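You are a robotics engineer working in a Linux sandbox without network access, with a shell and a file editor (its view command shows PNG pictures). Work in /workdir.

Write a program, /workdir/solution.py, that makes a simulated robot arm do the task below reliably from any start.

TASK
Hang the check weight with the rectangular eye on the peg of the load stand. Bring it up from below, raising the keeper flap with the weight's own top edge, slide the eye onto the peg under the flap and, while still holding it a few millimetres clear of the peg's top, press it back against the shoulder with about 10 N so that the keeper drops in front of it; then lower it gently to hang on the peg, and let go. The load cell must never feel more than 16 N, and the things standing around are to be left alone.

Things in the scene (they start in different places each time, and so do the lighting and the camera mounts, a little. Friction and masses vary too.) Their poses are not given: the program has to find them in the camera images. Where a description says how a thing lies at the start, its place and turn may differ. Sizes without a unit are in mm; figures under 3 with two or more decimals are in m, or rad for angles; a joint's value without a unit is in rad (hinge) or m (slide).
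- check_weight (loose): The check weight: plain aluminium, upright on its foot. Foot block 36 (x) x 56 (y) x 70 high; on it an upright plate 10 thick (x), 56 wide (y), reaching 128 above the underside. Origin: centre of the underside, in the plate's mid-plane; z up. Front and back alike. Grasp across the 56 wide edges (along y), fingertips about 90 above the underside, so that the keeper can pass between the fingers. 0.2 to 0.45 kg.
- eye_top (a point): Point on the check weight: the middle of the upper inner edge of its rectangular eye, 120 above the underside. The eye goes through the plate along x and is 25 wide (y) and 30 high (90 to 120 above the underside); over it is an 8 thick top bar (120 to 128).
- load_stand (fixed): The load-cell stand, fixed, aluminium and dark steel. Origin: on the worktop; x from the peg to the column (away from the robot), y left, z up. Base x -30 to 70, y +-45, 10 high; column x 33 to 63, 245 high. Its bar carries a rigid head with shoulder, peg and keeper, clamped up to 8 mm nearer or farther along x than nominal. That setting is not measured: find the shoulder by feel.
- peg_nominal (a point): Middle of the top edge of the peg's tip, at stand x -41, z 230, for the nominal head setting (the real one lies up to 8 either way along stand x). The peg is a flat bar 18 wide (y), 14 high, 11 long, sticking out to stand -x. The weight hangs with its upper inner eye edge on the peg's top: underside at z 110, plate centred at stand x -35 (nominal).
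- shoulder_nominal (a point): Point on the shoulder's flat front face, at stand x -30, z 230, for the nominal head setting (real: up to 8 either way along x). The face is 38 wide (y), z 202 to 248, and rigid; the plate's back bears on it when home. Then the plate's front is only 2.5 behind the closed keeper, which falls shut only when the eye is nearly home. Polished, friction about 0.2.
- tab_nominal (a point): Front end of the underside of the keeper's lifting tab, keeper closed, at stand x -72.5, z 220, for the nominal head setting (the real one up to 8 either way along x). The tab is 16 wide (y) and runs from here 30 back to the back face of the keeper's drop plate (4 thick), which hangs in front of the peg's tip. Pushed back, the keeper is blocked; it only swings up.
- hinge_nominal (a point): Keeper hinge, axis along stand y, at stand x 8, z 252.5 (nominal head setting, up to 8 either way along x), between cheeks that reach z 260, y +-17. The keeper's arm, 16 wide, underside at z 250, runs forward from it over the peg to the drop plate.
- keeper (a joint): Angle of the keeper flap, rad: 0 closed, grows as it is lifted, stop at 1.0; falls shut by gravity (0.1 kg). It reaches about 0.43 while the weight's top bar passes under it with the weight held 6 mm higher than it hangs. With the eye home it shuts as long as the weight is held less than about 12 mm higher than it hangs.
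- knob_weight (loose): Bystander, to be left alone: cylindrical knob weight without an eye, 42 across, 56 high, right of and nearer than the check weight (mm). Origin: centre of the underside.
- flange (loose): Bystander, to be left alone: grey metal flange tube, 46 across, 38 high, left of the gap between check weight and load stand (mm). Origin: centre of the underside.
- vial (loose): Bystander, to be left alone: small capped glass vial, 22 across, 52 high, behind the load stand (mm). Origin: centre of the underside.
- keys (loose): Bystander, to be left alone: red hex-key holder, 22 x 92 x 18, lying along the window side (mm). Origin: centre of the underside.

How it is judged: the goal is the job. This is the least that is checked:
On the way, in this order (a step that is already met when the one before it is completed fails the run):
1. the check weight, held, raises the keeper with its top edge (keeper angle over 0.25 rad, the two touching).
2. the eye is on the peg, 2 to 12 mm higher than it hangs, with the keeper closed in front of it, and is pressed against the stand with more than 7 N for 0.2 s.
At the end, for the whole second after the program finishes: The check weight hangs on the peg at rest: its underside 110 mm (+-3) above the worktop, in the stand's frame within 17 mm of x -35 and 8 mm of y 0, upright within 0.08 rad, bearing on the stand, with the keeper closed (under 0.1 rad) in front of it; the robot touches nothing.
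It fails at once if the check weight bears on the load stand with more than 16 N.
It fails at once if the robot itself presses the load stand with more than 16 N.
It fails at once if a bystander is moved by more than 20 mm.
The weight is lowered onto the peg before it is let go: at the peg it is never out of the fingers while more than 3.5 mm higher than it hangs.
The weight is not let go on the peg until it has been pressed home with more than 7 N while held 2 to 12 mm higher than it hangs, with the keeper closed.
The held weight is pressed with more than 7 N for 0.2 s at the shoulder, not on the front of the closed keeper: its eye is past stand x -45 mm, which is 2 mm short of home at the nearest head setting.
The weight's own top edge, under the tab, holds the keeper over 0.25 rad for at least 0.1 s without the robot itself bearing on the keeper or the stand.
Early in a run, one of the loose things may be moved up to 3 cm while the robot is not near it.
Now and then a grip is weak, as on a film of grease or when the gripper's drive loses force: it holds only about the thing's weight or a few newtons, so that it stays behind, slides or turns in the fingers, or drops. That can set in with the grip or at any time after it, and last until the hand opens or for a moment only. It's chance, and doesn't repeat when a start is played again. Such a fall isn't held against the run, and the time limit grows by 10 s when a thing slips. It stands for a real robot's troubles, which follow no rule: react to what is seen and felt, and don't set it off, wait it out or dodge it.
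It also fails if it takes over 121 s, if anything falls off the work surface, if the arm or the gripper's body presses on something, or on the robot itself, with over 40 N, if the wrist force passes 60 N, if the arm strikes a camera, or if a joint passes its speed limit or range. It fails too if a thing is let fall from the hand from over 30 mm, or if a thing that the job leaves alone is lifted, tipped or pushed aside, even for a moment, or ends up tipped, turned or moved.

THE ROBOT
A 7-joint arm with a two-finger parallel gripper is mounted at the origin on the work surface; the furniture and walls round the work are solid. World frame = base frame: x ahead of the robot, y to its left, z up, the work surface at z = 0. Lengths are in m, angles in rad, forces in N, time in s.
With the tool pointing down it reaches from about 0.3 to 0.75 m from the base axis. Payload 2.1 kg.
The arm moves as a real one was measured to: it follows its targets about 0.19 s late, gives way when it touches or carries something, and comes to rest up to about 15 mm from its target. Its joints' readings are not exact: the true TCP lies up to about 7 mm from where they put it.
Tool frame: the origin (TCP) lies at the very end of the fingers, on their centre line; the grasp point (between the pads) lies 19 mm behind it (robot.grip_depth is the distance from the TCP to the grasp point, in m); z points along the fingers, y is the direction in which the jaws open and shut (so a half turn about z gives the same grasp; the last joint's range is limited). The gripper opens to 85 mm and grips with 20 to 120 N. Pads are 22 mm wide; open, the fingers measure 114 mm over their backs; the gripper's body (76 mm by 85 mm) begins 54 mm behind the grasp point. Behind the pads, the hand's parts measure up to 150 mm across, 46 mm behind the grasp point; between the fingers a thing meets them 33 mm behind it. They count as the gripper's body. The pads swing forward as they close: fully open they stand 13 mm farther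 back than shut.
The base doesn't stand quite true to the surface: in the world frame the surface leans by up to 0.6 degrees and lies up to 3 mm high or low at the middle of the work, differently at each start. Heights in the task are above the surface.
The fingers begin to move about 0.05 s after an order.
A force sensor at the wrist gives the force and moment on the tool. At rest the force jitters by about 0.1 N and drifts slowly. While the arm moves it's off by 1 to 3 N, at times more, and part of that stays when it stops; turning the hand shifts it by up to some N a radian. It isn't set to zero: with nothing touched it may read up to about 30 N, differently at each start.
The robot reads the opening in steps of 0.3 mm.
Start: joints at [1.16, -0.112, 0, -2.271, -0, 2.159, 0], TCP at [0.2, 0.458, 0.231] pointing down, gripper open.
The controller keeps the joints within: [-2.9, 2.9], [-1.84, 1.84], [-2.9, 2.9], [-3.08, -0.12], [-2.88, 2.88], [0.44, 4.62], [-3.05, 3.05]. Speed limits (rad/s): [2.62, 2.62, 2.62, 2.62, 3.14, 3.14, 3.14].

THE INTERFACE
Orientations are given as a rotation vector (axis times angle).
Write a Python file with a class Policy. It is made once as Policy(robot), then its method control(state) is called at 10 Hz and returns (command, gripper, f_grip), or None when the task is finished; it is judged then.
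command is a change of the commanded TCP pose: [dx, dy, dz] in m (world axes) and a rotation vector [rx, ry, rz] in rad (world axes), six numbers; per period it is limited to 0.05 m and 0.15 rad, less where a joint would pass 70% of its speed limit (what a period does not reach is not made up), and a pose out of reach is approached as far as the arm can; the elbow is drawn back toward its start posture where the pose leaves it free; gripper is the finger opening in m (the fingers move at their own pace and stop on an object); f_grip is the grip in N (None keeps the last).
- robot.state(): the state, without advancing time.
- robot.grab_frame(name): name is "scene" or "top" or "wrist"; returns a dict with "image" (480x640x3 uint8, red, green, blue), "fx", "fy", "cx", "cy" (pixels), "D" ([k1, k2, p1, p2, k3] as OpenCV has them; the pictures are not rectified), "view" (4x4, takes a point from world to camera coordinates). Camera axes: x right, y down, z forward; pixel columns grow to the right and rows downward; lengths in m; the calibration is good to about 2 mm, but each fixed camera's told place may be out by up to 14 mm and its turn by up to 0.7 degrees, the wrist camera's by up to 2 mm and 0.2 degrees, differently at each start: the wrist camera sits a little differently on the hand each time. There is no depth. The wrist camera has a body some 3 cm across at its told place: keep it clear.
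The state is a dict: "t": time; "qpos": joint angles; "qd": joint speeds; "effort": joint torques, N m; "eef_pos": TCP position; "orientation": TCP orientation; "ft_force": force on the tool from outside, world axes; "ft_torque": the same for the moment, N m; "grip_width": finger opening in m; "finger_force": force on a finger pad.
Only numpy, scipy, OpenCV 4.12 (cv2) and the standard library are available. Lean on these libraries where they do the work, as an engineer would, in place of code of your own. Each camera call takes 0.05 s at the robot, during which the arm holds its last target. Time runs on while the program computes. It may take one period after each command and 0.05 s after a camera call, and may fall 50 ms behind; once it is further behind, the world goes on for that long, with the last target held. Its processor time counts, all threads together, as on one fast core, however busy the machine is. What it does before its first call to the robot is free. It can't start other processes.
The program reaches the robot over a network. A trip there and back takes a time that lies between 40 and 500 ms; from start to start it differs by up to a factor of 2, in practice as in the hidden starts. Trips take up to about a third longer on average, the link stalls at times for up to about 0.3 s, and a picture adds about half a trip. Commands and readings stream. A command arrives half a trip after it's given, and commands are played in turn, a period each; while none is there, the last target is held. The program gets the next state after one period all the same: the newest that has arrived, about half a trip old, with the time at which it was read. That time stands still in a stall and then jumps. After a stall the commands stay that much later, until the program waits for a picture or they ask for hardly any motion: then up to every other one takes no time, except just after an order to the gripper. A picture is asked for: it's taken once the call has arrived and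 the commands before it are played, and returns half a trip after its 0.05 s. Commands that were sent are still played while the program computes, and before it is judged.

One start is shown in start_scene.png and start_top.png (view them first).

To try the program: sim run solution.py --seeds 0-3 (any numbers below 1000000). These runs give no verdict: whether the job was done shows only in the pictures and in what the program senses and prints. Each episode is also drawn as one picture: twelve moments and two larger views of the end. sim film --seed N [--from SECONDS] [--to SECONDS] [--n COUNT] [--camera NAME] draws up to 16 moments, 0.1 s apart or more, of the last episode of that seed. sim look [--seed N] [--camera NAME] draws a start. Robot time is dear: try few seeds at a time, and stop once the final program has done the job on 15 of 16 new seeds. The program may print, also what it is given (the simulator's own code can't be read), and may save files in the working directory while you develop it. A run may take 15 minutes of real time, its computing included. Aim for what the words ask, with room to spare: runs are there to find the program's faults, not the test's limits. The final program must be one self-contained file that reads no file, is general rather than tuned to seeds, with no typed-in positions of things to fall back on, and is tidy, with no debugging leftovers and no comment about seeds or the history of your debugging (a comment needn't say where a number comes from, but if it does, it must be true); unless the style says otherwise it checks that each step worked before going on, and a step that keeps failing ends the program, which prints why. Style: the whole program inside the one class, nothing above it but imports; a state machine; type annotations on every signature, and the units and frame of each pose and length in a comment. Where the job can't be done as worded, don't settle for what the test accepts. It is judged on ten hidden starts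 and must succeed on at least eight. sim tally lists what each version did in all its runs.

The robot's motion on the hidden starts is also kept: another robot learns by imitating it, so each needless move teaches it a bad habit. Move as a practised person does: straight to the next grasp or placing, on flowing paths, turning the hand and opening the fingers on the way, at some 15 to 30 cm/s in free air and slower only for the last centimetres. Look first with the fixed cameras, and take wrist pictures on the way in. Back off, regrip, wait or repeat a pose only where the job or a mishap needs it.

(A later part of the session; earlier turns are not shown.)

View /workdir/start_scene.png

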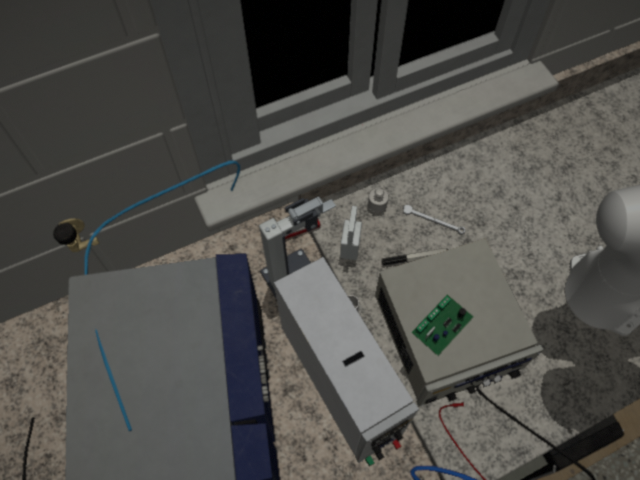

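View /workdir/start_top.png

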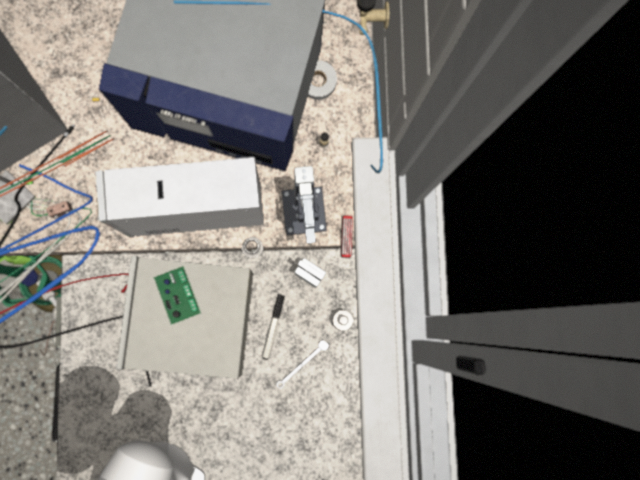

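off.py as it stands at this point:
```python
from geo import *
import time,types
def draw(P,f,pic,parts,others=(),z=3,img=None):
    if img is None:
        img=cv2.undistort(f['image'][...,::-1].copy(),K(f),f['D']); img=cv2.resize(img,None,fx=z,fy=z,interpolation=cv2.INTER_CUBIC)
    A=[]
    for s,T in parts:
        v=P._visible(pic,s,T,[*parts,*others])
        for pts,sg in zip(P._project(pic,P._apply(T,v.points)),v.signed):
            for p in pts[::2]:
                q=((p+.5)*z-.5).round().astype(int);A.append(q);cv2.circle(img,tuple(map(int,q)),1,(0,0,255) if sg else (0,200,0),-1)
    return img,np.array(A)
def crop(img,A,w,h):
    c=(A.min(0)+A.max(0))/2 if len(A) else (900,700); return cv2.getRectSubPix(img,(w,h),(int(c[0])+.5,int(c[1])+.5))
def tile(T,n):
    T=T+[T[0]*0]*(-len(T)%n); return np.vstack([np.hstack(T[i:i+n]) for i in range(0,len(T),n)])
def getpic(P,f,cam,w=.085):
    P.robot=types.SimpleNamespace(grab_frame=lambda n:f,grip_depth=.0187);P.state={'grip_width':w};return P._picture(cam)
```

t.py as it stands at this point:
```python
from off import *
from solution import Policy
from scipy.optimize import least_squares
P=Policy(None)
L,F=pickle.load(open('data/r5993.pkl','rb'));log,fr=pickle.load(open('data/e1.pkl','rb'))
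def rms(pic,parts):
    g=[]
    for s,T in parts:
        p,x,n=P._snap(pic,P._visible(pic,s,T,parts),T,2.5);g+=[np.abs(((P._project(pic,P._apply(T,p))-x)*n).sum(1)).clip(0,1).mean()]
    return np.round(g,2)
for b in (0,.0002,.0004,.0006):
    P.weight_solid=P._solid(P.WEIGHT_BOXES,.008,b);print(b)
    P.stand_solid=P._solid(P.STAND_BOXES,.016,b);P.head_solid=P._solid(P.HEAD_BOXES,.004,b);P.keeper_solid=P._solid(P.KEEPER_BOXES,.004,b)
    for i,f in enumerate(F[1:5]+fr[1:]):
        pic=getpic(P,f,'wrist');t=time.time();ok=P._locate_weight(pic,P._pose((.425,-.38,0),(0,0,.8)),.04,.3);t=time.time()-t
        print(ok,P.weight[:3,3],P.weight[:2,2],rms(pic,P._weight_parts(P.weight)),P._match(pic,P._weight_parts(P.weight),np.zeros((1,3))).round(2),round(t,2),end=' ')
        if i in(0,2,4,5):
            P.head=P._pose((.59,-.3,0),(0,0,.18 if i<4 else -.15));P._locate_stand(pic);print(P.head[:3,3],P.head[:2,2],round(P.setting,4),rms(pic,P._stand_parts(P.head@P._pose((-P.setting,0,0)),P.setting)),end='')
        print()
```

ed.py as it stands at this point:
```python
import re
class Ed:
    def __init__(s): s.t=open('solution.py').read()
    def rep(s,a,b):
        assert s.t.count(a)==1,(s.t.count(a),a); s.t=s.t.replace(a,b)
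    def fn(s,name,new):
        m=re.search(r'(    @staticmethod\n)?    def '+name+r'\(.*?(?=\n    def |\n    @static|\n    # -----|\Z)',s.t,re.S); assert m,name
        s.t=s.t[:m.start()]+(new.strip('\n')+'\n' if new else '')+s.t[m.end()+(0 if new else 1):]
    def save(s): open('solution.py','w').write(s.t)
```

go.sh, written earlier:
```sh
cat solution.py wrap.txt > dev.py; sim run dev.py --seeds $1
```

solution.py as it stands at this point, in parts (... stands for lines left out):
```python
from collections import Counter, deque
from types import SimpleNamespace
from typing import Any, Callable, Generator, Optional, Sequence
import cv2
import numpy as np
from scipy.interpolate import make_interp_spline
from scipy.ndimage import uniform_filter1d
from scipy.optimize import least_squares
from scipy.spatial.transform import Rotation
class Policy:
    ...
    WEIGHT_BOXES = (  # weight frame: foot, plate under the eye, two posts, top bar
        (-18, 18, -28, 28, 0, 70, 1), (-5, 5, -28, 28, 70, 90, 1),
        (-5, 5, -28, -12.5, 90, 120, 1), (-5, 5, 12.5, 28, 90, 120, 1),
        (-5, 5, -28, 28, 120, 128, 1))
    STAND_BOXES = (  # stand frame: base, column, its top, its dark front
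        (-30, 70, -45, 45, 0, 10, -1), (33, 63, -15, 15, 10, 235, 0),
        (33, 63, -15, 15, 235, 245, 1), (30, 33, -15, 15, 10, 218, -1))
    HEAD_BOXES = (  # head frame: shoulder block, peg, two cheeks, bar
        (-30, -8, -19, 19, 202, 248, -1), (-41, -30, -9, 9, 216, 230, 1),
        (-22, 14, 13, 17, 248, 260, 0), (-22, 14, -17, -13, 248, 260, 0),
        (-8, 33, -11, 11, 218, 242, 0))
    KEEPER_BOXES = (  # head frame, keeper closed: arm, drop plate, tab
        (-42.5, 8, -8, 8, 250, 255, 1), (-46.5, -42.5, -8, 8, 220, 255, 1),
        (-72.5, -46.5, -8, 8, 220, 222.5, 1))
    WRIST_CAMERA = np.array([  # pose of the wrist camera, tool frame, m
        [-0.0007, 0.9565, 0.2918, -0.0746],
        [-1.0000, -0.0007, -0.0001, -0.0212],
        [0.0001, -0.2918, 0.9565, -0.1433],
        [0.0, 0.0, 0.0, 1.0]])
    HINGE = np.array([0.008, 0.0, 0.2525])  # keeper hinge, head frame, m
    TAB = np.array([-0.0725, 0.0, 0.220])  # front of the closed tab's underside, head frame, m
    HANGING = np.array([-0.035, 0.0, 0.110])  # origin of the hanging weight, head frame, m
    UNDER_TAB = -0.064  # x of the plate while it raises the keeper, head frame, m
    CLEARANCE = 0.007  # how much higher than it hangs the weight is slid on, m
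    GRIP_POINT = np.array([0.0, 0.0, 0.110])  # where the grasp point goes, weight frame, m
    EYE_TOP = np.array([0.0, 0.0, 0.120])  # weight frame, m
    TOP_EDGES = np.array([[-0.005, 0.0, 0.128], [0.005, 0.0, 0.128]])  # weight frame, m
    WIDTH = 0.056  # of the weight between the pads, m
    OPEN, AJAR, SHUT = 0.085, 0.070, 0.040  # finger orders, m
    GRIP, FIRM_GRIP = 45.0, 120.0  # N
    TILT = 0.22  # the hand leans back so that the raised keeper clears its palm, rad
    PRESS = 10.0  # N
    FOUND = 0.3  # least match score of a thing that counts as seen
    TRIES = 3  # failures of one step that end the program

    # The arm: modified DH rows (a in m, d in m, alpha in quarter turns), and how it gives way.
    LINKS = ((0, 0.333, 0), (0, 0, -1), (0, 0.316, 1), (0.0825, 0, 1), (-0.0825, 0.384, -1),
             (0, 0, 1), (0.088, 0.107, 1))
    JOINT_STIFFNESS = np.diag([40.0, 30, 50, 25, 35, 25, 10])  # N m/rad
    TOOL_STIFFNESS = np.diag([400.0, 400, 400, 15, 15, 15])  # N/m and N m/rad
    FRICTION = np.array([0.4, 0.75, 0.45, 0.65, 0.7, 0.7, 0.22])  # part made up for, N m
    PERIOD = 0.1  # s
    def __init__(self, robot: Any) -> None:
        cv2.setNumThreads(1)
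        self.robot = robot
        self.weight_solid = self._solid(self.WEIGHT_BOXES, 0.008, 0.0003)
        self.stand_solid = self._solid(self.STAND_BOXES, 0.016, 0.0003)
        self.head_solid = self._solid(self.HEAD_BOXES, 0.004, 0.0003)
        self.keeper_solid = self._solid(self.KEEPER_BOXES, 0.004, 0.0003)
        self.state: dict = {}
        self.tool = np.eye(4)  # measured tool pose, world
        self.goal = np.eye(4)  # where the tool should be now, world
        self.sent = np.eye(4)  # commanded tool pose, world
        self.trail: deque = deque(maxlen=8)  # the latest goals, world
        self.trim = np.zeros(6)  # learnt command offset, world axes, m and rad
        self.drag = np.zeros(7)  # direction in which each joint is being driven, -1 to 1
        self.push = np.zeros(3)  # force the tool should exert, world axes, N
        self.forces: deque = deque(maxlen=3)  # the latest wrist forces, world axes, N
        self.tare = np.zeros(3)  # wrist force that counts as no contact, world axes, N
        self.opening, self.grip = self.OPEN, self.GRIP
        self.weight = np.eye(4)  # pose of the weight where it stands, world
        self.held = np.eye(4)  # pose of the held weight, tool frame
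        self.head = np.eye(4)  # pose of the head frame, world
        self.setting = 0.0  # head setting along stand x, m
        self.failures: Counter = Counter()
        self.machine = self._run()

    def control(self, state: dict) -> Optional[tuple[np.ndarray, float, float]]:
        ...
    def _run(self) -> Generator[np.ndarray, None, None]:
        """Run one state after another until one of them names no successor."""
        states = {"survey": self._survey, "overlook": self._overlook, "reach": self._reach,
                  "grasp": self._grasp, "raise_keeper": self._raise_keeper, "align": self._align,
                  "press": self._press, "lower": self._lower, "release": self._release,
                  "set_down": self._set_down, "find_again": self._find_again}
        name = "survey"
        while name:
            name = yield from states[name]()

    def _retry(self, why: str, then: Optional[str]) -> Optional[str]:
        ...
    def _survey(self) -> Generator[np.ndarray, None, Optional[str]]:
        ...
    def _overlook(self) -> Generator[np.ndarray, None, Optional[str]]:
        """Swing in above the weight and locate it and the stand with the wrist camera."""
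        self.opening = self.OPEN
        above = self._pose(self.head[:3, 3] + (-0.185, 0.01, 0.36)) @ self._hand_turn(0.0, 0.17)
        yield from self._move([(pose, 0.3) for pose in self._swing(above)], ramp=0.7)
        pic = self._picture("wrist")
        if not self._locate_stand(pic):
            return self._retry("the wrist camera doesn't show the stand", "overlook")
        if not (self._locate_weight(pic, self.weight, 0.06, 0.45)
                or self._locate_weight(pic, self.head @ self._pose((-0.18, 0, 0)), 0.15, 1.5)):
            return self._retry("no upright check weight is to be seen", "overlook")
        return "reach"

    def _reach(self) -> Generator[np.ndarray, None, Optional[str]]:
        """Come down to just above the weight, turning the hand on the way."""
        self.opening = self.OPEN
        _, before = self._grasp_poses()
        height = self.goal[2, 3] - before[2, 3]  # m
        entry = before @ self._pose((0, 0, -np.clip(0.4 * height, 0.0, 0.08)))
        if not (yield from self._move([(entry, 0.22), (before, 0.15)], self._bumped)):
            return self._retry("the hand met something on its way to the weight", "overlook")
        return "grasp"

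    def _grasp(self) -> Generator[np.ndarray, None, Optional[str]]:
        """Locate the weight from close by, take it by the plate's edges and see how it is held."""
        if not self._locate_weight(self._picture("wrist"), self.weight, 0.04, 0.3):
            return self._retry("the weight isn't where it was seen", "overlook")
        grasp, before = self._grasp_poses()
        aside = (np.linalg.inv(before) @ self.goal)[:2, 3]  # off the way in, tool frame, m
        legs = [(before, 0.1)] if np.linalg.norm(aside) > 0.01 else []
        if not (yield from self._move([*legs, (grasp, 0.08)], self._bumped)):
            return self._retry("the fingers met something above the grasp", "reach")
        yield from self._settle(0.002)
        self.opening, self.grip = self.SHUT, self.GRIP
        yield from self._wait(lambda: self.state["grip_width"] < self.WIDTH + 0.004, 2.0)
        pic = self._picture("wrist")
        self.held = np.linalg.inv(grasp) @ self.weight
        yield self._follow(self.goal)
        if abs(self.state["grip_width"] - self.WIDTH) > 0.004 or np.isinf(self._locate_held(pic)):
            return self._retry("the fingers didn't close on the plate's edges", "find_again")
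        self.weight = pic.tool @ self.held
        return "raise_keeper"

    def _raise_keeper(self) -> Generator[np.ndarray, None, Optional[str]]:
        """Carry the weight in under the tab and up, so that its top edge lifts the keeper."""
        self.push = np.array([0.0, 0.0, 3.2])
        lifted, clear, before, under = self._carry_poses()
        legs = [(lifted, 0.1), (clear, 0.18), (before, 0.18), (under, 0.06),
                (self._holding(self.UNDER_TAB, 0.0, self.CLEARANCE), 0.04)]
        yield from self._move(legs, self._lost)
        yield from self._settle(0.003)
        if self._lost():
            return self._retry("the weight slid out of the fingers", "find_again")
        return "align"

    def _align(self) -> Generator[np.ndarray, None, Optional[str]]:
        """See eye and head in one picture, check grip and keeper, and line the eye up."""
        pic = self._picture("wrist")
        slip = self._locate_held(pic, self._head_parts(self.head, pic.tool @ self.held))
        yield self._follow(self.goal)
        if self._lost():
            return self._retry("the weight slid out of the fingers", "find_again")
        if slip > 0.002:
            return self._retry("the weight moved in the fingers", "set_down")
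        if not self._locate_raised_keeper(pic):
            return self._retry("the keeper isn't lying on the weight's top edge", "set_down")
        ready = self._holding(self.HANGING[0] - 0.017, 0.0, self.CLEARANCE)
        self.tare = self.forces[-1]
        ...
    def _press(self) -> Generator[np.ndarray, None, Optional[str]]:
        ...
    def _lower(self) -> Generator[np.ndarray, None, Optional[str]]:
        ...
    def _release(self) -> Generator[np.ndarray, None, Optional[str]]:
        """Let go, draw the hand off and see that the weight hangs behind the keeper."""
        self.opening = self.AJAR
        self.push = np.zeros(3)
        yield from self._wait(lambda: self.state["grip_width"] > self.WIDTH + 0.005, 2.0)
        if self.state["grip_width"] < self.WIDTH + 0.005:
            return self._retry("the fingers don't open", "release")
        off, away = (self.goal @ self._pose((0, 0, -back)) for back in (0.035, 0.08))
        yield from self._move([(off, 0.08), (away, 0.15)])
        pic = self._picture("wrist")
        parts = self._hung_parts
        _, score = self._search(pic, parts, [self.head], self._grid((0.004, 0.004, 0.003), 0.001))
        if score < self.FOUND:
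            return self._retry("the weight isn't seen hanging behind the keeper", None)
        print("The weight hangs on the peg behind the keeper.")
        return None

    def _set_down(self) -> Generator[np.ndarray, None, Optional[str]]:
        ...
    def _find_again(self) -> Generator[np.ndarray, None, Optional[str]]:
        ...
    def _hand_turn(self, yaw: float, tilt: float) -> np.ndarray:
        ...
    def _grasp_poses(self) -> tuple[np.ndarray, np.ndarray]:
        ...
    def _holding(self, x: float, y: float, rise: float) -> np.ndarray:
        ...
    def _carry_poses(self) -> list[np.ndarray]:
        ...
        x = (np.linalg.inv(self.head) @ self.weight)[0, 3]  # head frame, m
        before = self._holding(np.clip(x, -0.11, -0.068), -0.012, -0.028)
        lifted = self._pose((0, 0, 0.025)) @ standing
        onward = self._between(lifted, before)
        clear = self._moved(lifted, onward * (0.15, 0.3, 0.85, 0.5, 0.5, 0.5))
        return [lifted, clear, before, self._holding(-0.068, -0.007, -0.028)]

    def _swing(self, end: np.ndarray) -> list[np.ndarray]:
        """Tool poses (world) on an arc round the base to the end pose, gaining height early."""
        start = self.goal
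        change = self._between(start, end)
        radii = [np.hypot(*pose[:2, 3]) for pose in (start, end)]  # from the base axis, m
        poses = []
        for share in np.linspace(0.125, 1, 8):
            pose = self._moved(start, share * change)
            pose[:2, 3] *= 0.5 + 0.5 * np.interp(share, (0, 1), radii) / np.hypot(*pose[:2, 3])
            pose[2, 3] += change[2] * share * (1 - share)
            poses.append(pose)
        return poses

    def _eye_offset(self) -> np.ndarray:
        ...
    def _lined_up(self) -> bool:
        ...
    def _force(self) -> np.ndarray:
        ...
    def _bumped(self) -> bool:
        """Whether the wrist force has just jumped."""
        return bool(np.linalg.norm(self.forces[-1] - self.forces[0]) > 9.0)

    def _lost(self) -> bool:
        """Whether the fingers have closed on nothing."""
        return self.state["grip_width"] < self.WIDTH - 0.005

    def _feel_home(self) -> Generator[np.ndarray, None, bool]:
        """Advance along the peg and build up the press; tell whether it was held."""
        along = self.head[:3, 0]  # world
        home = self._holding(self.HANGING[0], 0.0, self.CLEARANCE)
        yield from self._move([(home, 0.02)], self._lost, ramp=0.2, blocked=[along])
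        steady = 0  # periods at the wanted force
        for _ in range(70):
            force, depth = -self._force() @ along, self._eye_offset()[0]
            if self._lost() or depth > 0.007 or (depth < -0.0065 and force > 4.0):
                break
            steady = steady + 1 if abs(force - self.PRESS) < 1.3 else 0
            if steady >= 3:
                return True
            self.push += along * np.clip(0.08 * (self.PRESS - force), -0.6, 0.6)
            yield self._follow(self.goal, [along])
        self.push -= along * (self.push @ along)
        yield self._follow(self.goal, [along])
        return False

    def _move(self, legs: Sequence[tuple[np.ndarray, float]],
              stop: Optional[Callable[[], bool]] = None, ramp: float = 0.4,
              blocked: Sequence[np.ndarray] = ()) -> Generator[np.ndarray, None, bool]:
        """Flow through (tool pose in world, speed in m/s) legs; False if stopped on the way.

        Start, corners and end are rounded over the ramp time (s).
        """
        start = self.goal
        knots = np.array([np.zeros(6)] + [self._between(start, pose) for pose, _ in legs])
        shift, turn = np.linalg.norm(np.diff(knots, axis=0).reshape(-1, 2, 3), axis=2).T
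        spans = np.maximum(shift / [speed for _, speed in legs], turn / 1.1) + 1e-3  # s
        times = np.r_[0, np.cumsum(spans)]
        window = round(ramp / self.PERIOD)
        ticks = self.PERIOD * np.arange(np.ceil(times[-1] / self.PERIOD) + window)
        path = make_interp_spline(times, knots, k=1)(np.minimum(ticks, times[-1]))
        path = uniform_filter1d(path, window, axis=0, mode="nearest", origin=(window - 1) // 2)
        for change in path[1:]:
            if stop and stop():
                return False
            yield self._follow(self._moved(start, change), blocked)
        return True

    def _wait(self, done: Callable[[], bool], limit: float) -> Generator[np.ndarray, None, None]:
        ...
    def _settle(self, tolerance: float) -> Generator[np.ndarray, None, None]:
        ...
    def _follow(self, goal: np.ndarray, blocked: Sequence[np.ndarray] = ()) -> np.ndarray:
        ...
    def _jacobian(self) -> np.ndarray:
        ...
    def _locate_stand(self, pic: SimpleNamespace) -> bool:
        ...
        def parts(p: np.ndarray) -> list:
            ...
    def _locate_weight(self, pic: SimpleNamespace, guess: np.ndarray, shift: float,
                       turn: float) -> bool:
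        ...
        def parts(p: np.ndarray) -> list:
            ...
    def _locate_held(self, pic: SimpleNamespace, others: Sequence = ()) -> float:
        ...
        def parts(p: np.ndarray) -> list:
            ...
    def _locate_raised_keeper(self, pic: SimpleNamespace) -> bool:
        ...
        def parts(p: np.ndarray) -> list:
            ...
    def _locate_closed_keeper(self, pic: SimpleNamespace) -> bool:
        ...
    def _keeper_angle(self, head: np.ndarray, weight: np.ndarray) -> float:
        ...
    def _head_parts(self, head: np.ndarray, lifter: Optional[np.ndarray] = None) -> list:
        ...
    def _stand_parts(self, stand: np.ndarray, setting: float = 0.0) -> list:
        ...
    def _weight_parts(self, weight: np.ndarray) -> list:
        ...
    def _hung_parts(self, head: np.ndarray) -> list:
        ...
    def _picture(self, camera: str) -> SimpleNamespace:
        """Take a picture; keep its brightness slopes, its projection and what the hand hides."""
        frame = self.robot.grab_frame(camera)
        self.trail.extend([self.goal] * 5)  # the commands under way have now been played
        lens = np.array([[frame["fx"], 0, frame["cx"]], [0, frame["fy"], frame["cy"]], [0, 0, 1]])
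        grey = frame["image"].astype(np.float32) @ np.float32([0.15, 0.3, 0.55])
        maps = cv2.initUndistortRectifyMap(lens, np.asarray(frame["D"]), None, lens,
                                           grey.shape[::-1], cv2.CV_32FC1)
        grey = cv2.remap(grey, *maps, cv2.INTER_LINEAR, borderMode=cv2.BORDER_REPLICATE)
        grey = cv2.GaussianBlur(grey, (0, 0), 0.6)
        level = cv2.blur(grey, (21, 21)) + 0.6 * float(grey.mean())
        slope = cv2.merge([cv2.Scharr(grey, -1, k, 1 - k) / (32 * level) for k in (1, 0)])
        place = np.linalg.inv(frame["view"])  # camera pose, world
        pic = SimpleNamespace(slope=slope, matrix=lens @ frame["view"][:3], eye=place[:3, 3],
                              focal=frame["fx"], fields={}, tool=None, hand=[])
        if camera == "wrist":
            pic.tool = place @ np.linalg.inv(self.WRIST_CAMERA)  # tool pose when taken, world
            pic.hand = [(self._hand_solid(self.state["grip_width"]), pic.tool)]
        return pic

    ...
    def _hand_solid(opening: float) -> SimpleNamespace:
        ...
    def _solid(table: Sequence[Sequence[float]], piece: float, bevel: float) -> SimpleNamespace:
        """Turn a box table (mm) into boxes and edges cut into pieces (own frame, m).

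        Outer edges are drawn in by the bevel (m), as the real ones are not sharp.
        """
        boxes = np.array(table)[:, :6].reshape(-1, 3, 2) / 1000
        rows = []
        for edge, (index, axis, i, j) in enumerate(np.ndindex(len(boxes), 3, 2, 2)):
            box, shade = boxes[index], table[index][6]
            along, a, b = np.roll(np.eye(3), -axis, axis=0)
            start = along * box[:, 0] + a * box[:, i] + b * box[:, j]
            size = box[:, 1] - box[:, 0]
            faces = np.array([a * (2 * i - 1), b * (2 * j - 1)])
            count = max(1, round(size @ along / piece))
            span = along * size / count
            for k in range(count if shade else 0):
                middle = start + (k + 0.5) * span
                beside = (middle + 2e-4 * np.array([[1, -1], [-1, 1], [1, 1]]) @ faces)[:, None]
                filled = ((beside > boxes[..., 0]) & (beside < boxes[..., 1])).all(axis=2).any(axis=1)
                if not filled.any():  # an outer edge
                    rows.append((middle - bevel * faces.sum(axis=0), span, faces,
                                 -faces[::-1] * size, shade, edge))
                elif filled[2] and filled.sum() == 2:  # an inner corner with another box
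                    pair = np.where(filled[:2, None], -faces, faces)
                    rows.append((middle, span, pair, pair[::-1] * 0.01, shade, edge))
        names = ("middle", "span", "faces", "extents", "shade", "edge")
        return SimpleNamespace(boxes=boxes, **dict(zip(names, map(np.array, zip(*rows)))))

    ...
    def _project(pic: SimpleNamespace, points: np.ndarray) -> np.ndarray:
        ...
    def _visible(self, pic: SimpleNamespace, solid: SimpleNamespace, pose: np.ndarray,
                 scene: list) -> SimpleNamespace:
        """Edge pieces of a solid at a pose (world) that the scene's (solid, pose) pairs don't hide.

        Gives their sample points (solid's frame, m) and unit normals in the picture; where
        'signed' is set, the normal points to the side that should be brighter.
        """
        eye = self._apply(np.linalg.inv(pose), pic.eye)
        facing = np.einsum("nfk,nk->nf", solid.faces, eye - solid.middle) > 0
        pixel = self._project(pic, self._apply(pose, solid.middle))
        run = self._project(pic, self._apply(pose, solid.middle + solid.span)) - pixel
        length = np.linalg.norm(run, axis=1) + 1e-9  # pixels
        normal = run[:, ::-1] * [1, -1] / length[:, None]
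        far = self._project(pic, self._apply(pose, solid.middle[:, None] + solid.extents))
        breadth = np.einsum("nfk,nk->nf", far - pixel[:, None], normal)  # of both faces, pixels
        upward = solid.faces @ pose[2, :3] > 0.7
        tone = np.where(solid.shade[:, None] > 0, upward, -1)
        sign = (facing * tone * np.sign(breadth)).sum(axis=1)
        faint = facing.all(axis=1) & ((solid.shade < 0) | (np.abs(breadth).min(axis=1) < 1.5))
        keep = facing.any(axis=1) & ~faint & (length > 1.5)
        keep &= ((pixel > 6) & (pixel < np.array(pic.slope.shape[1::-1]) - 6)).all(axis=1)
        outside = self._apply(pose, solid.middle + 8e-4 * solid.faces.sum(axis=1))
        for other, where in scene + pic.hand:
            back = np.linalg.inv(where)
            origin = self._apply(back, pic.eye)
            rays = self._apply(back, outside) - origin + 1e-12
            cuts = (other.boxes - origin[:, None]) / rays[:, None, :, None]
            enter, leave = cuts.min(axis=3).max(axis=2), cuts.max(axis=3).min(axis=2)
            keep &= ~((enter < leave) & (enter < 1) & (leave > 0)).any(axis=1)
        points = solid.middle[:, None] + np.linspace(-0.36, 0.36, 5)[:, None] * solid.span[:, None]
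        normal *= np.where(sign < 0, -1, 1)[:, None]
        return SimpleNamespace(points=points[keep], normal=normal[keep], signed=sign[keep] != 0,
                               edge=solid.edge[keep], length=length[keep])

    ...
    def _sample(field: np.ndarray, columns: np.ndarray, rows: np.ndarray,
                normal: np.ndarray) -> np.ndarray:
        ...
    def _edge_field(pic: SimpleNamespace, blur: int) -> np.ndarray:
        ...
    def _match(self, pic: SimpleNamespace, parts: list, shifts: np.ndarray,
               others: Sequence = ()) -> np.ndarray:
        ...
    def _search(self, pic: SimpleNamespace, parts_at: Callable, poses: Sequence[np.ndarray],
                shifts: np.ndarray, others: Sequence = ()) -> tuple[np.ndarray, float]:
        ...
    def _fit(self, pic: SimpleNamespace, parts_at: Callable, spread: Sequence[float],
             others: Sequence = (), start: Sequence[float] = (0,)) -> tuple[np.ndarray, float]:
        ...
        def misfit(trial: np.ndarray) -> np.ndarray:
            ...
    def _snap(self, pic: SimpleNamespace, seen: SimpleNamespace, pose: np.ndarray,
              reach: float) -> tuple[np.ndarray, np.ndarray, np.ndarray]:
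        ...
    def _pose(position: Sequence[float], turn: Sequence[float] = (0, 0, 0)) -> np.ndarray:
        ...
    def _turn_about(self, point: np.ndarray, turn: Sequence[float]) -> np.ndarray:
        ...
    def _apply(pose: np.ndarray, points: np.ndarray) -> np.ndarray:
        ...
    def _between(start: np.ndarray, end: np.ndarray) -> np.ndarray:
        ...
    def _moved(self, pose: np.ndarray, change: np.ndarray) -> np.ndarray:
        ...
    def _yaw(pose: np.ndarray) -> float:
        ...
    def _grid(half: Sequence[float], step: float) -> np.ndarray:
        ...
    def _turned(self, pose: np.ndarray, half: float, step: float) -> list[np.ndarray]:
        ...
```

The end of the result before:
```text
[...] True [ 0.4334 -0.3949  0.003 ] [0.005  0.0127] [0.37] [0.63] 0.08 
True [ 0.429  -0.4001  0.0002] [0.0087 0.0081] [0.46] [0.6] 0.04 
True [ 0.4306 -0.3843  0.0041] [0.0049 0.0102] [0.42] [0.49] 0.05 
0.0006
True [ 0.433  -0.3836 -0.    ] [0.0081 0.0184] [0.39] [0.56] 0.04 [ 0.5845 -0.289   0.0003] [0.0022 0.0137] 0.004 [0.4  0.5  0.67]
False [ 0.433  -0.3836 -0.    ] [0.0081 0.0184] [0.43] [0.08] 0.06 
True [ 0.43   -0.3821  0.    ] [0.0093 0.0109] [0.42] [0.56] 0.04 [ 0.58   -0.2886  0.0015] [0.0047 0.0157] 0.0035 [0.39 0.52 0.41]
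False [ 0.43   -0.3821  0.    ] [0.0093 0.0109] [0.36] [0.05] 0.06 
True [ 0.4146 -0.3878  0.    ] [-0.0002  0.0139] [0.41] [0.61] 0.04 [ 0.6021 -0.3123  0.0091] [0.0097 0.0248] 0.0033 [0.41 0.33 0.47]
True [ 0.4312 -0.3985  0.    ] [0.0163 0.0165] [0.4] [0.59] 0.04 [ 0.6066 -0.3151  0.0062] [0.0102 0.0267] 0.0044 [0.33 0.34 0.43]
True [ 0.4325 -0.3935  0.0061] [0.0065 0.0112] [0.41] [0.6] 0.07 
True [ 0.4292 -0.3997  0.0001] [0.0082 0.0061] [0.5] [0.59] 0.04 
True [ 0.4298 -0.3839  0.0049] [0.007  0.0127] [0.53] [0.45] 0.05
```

```bash
cd /workdir; cat > t.py <<'E'
from off import *
from solution import Policy
P=Policy(None)
L,F=pickle.load(open('data/r5993.pkl','rb'));f=F[2];pic=getpic(P,f,'wrist');print(pic.eye)
c=[]
for z in np.arange(-.02,.021,.004):
    W,s=P._search(pic,P._weight_parts,P._turned(P._pose((.43,-.37,z),(0,0,.87)),.1,.025),P._grid((.03,.03,0),.001));print(W[:3,3],P._yaw(W),s);c.append((s,W))
W=max(c,key=lambda a:a[0])[1]
for p in P._turned(P._pose((.425,-.38,0),(0,0,.8)),.3,.14):
    X,s=P._search(pic,P._weight_parts,[p],P._grid((.04,.04,0),.003));print(X[:3,3],s)
img,A=draw(P,f,pic,P._weight_parts(W));print(pic.fields.keys())
T=[crop(img,A,600,600)]
for b in (0,2):
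    e=P._edge_field(pic,b);T.append(crop(cv2.resize(np.dstack([128+120*e,e[...,0]*0+128]).astype('uint8'),None,fx=3,fy=3),A,600,600))
cv2.imwrite('pics/a.png',np.hstack(T))
E
OMP_NUM_THREADS=1 python3 t.py
```

View /workdir/pics/a.png

```text
[ 0.3598 -0.4425  0.2829]
[ 0.443 -0.344 -0.02 ] 0.8699999999999999 0.18703041148574248
[ 0.432 -0.371 -0.016] 0.895 0.1819192750289831
[ 0.433 -0.371 -0.012] 0.895 0.2093996695909182
[ 0.431 -0.372 -0.008] 0.9199999999999999 0.24396745459651537
[ 0.429 -0.373 -0.004] 0.895 0.26445359235119315
[ 0.428 -0.374  0.   ] 0.895 0.26112373243721876
[ 0.427 -0.375  0.004] 0.9449999999999998 0.2516077502388984
[ 0.426 -0.376  0.008] 0.9699999999999999 0.28548878805070865
[ 0.424 -0.377  0.012] 0.9199999999999999 0.250146268614146
[ 0.422 -0.379  0.016] 0.9199999999999999 0.24754804105022074
[ 0.42 -0.38  0.02] 0.895 0.22044440660992284
[ 0.443 -0.344  0.   ] 0.12247536667520341
[ 0.404 -0.383  0.   ] 0.11367167176688421
[ 0.407 -0.383  0.   ] 0.12394953850950123
[ 0.428 -0.374  0.   ] 0.14995231706809456
[ 0.428 -0.374  0.   ] 0.12470474600346891
dict_keys([0, 2])
```

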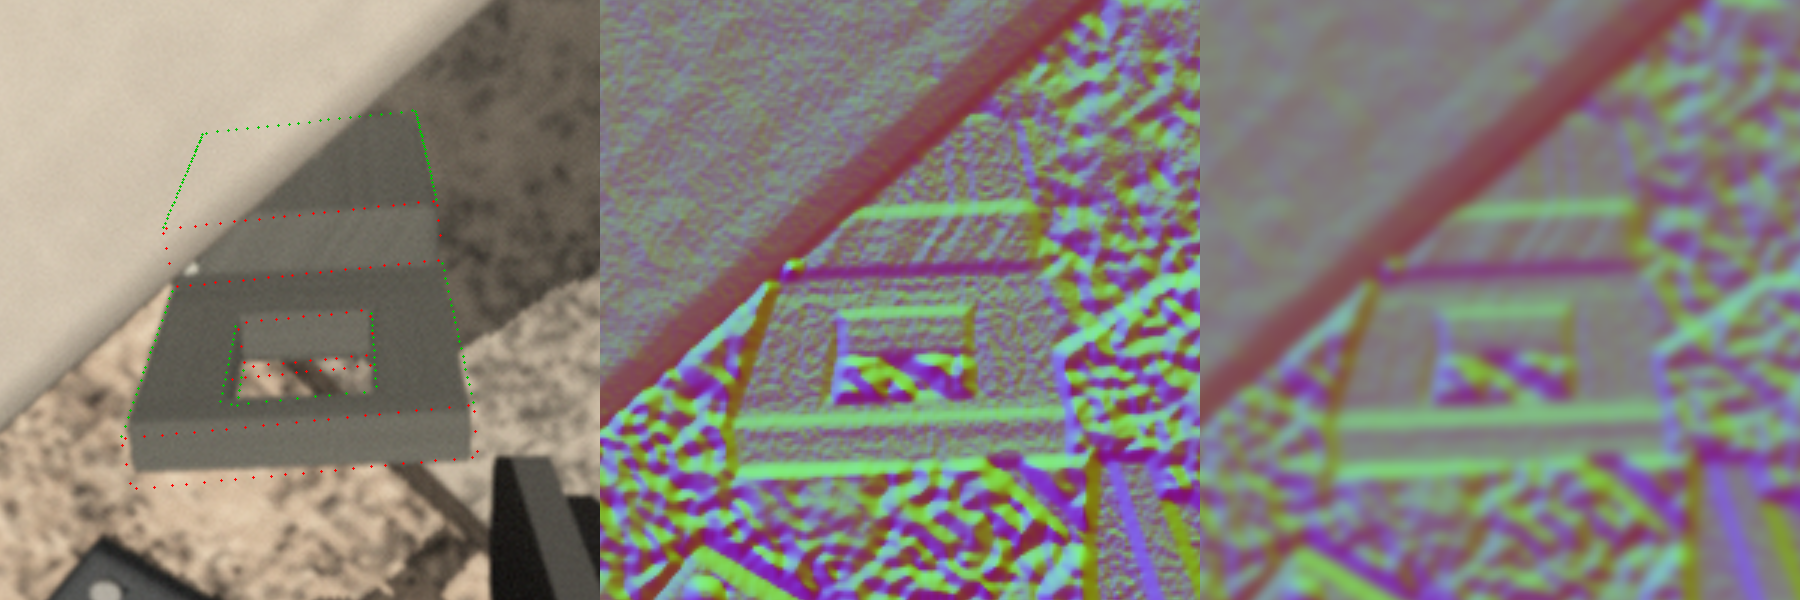

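```bash
cd /workdir; python3 - <<'E'
from ed import *
e=Ed()
e.rep('''        sign = (facing * tone * np.sign(breadth)).sum(axis=1)
''','''        sign = (facing * tone * np.sign(breadth)).sum(axis=1)
        if pic.tool is not None:  # in the arm's shadow, metal may be darker than its background
            sign *= facing.all(axis=1) | (solid.shade < 0)
''')
e.rep("pair[::-1] * 0.01, shade, edge))","pair[::-1] * 0.01, shade, -edge))")
e.rep("tool=None, hand=[])","tool=None, screens=[])")
e.rep('''pic.hand = [(self._hand_solid(self.state["grip_width"]), pic.tool)]''','''pic.screens = [(self._hand_solid(self.state["grip_width"]), pic.tool),
                           (self.furniture, np.eye(4))]''')
e.rep("scene + pic.hand","scene + pic.screens")
e.rep("KEEPER_BOXES, 0.004, 0.0003","KEEPER_BOXES, 0.004, 0.00015")
e.rep('''    WRIST_CAMERA =''','''    FURNITURE_BOXES = (  # world, space to keep out of: window sill, window, two instruments
        (-200, 675, -520, -422, 130, 160, 0), (-200, 900, -600, -495, 0, 1000, 0),
        (205, 440, -200, 50, 0, 140, 0), (520, 620, -230, 60, 0, 242, 0))
    WRIST_CAMERA =''')
e.rep('''        self.state: dict''','''        self.furniture = self._solid(self.FURNITURE_BOXES, 1.0, 0.0)
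        self.state: dict''')
e.rep('''        self.setting = 0.0''','''        self.plan = (0.0, self.TILT)  # the hand's yaw in the weight frame and its tilt, rad
        self.setting = 0.0''')
e.rep("OPEN, AJAR, SHUT = 0.085, 0.070, 0.040  # finger orders, m","THICKNESS = 0.010  # of its plate, m\n    PLAY = 0.016  # how much wider than the thing the fingers open, m")
e.rep("self.opening, self.grip = self.OPEN, self.GRIP","self.opening, self.grip = self.WIDTH + self.PLAY, self.GRIP")
e.rep('''        self.opening = self.OPEN
        above =''','''        above =''')
e.rep('''        yield from self._move([(pose, 0.3) for pose in self._swing(above)], ramp=0.7)
''','''        start = self._backed_off(0.22)
        legs = [(start, 0.15)] + [(pose, 0.3) for pose in self._swing(start, above)]
        yield from self._move(legs, ramp=0.6)
''')
e.rep('''def _swing(self, end: np.ndarray)''','''def _swing(self, start: np.ndarray, end: np.ndarray)''')
e.rep('''round the base to the end pose, gaining height early."""
        start = self.goal
''','''round the base between two poses, gaining height early."""
''')
e.rep('"set_down": self._set_down,','"make_room": self._make_room, "set_down": self._set_down,\n                 ')
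e.fn('_reach','''
    def _reach(self) -> Generator[np.ndarray, None, Optional[str]]:
        """Choose a grasp and come down to just above it, turning the hand on the way."""
        if not self._choose_grasp():
            return self._retry("there is no room for the hand at the weight", None)
        if not (yield from self._move(self._way_in(), self._bumped, opening=self._span() + self.PLAY)):
            return self._retry("the hand met something on its way to the weight", "overlook")
        return "grasp"
''')
e.fn('_grasp','''
    def _grasp(self) -> Generator[np.ndarray, None, Optional[str]]:
        """Locate the weight from close by, take it by the plate and see how it is held."""
        planned = self.weight
        if not self._locate_weight(self._picture("wrist"), self.weight, 0.045, 0.3):
            return self._retry("the weight isn't where it was seen", "overlook")
        if np.linalg.norm(self._apply(self.weight - planned, self.GRIP_POINT)[:2]) > 0.014:
            return self._retry("the weight has been moved", "reach")
        grasp, before = self._grasp_poses()
        entry = self._moved(before, 0.15 * self._between(before, grasp))
        if not (yield from self._move([(entry, 0.05), (grasp, 0.07)], self._bumped, ramp=0.3)):
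            return self._retry("the fingers met something above the grasp", "reach")
        yield from self._settle(0.002)
        self.opening, self.grip = max(0.0, self._span() - self.PLAY), self.GRIP
        yield from self._wait(lambda: self.state["grip_width"] < self._span() + 0.004, 2.0)
        pic = self._picture("wrist")
        self.held = np.linalg.inv(grasp) @ self.weight
        seen = np.isfinite(self._locate_held(pic))
        yield self._follow(self.goal)
        if not seen or abs(self.state["grip_width"] - self._span()) > 0.004:
            return self._retry("the fingers didn't close on the plate", "find_again")
        self.weight = pic.tool @ self.held
        return "raise_keeper" if self._span() == self.WIDTH else "make_room"

    def _make_room(self) -> Generator[np.ndarray, None, Optional[str]]:
        """Stand the weight, pinched by its plate's faces, where the hand fits across its edges."""
        x, y = self.weight[:2, 3]  # world, m
        sill = self.furniture.boxes[0, 1, 1]  # y of its edge, world, m
        shift = np.array([min(0.0, self.head[0, 3] - 0.18 - x),
                          np.clip(y, sill + 0.095, sill + 0.125) - y, 0.0])
        lift = np.array([0.0, 0.0, 0.012])
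        legs = [(self._pose(step) @ self.goal, speed)
                for step, speed in ((lift, 0.06), (lift + shift, 0.12), (shift, 0.03))]
        self.weight = self._pose(shift) @ self.weight
        self.push = self.LOAD.copy()
        if not (yield from self._move(legs, self._lost, ramp=0.3)):
            return self._retry("the weight slid out of the fingers", "find_again")
        yield from self._let_stand()
        return self._retry("the weight stood too close to something for its grasp", "reach")
''')
e.rep("self.push = np.array([0.0, 0.0, 3.2])","self.push = self.LOAD.copy()")
e.rep("    PRESS = 10.0","    LOAD = np.array([0.0, 0.0, 3.2])  # force that carries a middling weight, world, N\n    PRESS = 10.0")
e.rep("self.opening = self.AJAR","self.opening = self.WIDTH + self.PLAY")
e.rep('''        self.push = np.zeros(3)
        yield from self._settle(0.002)
        self.opening = self.OPEN
        yield from self._wait(lambda: self.state["grip_width"] > self.AJAR, 2.0)
        return "grasp"''','''        yield from self._let_stand()
        return "reach"''')
e.rep('''        self.opening = self.OPEN
        self.push = np.zeros(3)
        yield from self._wait(lambda: self.state["grip_width"] > self.OPEN - 0.005, 2.0)
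''','''        yield from self._open()
''')
e.rep('''    def _feel_home''','''    def _open(self) -> Generator[np.ndarray, None, bool]:
        """Open the fingers clear of the weight; tell whether they did."""
        self.opening, self.push = self._span() + self.PLAY, np.zeros(3)
        wide = self._span() + self.PLAY / 2
        yield from self._wait(lambda: self.state["grip_width"] > wide, 2.0)
        return self.state["grip_width"] > wide

    def _let_stand(self) -> Generator[np.ndarray, None, None]:
        """Let the worktop take the weight, then open the fingers."""
        self.push = np.zeros(3)
        yield from self._wait(lambda: self.tool[2, 3] - self.goal[2, 3] < 0.001, 1.2)
        yield from self._open()

    def _feel_home''')
e.rep('''        self.opening = self.WIDTH + self.PLAY
        self.push = np.zeros(3)
        yield from self._wait(lambda: self.state["grip_width"] > self.WIDTH + 0.005, 2.0)
        if self.state["grip_width"] < self.WIDTH + 0.005:
''','''        if not (yield from self._open()):
''')
e.rep('''["grip_width"] < self.WIDTH - 0.005''','''["grip_width"] < self._span() - 0.005''')
e.rep('''              blocked: Sequence[np.ndarray] = ()) -> Generator[np.ndarray, None, bool]:''','''              blocked: Sequence[np.ndarray] = (),
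              opening: Optional[float] = None) -> Generator[np.ndarray, None, bool]:''')
e.rep('''over the ramp time (s).
''','''over the ramp time (s). A finger opening (m) is
        ordered a third of the way along.
''')
e.rep('''        for change in path[1:]:
            if stop and stop():
                return False
''','''        for count, change in enumerate(path[1:]):
            if stop and stop():
                return False
            if opening is not None and count >= len(path) // 3:
                self.opening = opening
''')
e.fn('_grasp_poses','''
    def _span(self) -> float:
        """Size (m) of the plate between the pads in the planned grasp."""
        return self.WIDTH if abs(np.cos(self.plan[0])) > 0.5 else self.THICKNESS

    def _choose_grasp(self) -> bool:
        """Plan the handiest grasp that leaves the hand room; tell whether there is one.

        A pinch on the plate's faces, to move the weight first, is the last choice.
        """
        options = []
        for turn in np.pi * np.array([0, 1, 0.5, -0.5]):
            heading = self._yaw(self.weight @ self._pose((0, 0, 0), (0, 0, turn)))
            for tilt in (self.TILT, 0.1, 0.36, 0.5, 0.64) if -2.3 < heading < 1.7 else ():
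                self.plan = (turn, tilt)
                way = [pose for pose, _ in self._way_in()[1:]] + [self._grasp_poses()[0]]
                room = self._room(way, self._span() + self.PLAY)
                cost = (abs(heading + 0.2) + 3 * abs(tilt - self.TILT)
                        + 4 * (self._span() < self.WIDTH) + 2000 * max(0.0, 0.01 - room))
                options.append((cost, room, self.plan))
        _, room, self.plan = min(options)
        return room > 0.001

    def _room(self, way: Sequence[np.ndarray], opening: float) -> float:
        """Least gap (m) to furniture and stand as the hand passes through tool poses (world)."""
        half = opening / 2
        finger = np.array([(0.007, half + 0.004, -0.011, 0.005), (0.008, half + 0.008, -0.05, 0.007),
                           (0.009, half + 0.026, -0.057, 0.007), (0.012, 0.06, -0.105, 0.009)])
        balls = np.vstack([finger * (i, j, 1, 1) for i in (-1, 1) for j in (-1, 1)] + [
            (0, 0, -0.12, 0.044), (0, 0, -0.16, 0.044), (0, 0, -0.21, 0.05), (0, 0, -0.28, 0.055),
            (0, 0, -0.34, 0.055), (0.06, 0, -0.21, 0.04),
            (*self.WRIST_CAMERA[:3, 3], 0.028)])  # centre and radius, tool frame, m
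        centres = np.array([self._apply(self._moved(a, share * self._between(a, b)), balls[:, :3])
                            for a, b in zip(way, way[1:]) for share in np.linspace(0, 1, 7)])
        stand = self._stand_parts(self.head @ self._pose((-self.setting, 0, 0)), self.setting)
        gaps = []
        for solid, pose in [(self.furniture, np.eye(4)), *stand]:
            local = self._apply(np.linalg.inv(pose), centres)[:, :, None]
            apart = local - np.clip(local, solid.boxes[..., 0], solid.boxes[..., 1])
            gaps.append((np.linalg.norm(apart, axis=3) - balls[:, 3:]).min())
        return float(min(gaps))

    def _grasp_poses(self) -> tuple[np.ndarray, np.ndarray]:
        """Tool poses (world) at the planned grasp and, fingertips just over the weight, before it."""
        grip = self.weight @ self._pose(self.GRIP_POINT) @ self._hand_turn(*self.plan)
        grasp = grip @ self._pose((0, 0, self.robot.grip_depth))
        return grasp, grasp @ self._pose((0, 0, -0.05 / np.cos(self.plan[1])))

    def _backed_off(self, height: float) -> np.ndarray:
        """The goal (world), drawn back along the fingers until it is at least at a height (m)."""
        return self.goal @ self._pose((0, 0, max(0.0, height - self.goal[2, 3]) / self.goal[2, 2]))

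    def _way_in(self) -> list[tuple[np.ndarray, float]]:
        """Legs (tool pose in world, m/s) from where the hand is to just before the grasp."""
        _, before = self._grasp_poses()
        start = self._backed_off(before[2, 3])
        entry = before @ self._pose((0, 0, -min(0.45 * (start[2, 3] - before[2, 3]), 0.1)))
        return [(start, 0.12), (entry, 0.22), (before, 0.16)]
''')
e.save()
E
sed -i 's/stand_up withdraw/make_room stand_up withdraw/; s/round(s._yaw(s.weight),2))/round(s._yaw(s.weight),2),"plan %.2f %.2f"%s.plan,"lean",s.head[:2,2]*1e3)/' wrap.txt; sh go.sh 1-2
```

```text
seed 1: ran (34.46 s, 0.39 s of it while the program computed)
  peaks (forces smoothed over 0.04 s; joint_speed as a share of its limit): {'wrist_N': 11.2, 'joint_speed': 0.63}
  printed:
    Going to 'reach': the weight stood too close to something for its grasp.
    Going to 'press': the eye wasn't a few millimetres clear of the peg.
    Going to 'press': the eye wasn't a few millimetres clear of the peg.
    Stopping: the eye wasn't a few millimetres clear of the peg.
    5993 head [ 581.1 -286.5    2.1] 0.19 set 4.5 W [ 403.6 -327.6   -0.1] 0.89 plan 0.00 0.22 lean [ 2.5 14.9]
    survey@0.7 | overlook@3.8[0.54, 0.54] | reach@6.1 | grasp@9.6[0.57, 0.42, 'slip2.2'] | make_room@11.9 | reach@14.2 | grasp@17.0[0.49, 0.44, 'slip5.6'] | raise_keeper@21.8 eye[-28.6  -0.5   0.5] F[-3.9 -7.  -6.8] | align@25.9[0.45, 'slip1.3', 0.23] eye[-18.4   1.    2.7] F[ 0.3  0.6 -0.1] | press@30.8[0.46, 'slip0.5', 0.37] eye[ 0.  -2.1 -1. ] F[-9.3 -1.4  1.4] | press@31.9[0.46, 'slip0.1', 0.37] eye[ 0.  -1.8 -0.7] F[-10.5  -0.4   1.4] | press@32.9[0.47, 'slip0.2', 0.37] eye[-0.  -1.7 -1. ] F[-10.4  -0.8   0.9]
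seed 2: ran (27.82 s, 0.36 s of it while the program computed)
  peaks (forces smoothed over 0.04 s; joint_speed as a share of its limit): {'wrist_N': 10.54, 'joint_speed': 0.52}
  printed:
    The weight hangs on the peg behind the keeper.
    5506 head [ 579.  -343.     1.6] -0.15 set -2.4 W [ 440.7 -292.9    0.5] -1.37 plan 0.00 0.22 lean [-4.1 13.7]
    survey@0.8 | overlook@4.2[0.67, 0.49] | reach@7.0 | grasp@10.9[0.62, 0.53, 'slip3.3'] | raise_keeper@14.9 eye[-27.8  -0.9   4.5] F[ -1.8  -3.3 -15.4] | align@17.6[0.44, 'slip0.7', 0.34] eye[-18.5   0.9   6.7] F[-0.1  0.1 -0.4] | press@22.1[0.54, 'slip0.3', 0.46] eye[-0.2  0.7  7. ] F[-9.7  0.2  2.5] | lower@24.2 eye[-0.8 -1.6 -0.4] F[-0.9 -0.   2.6] | release@25.8
seed 1 drawn, picture: /workdir/pics/film_14_1.png
seed 2 drawn, picture: /workdir/pics/film_14_2.png
2 run
```

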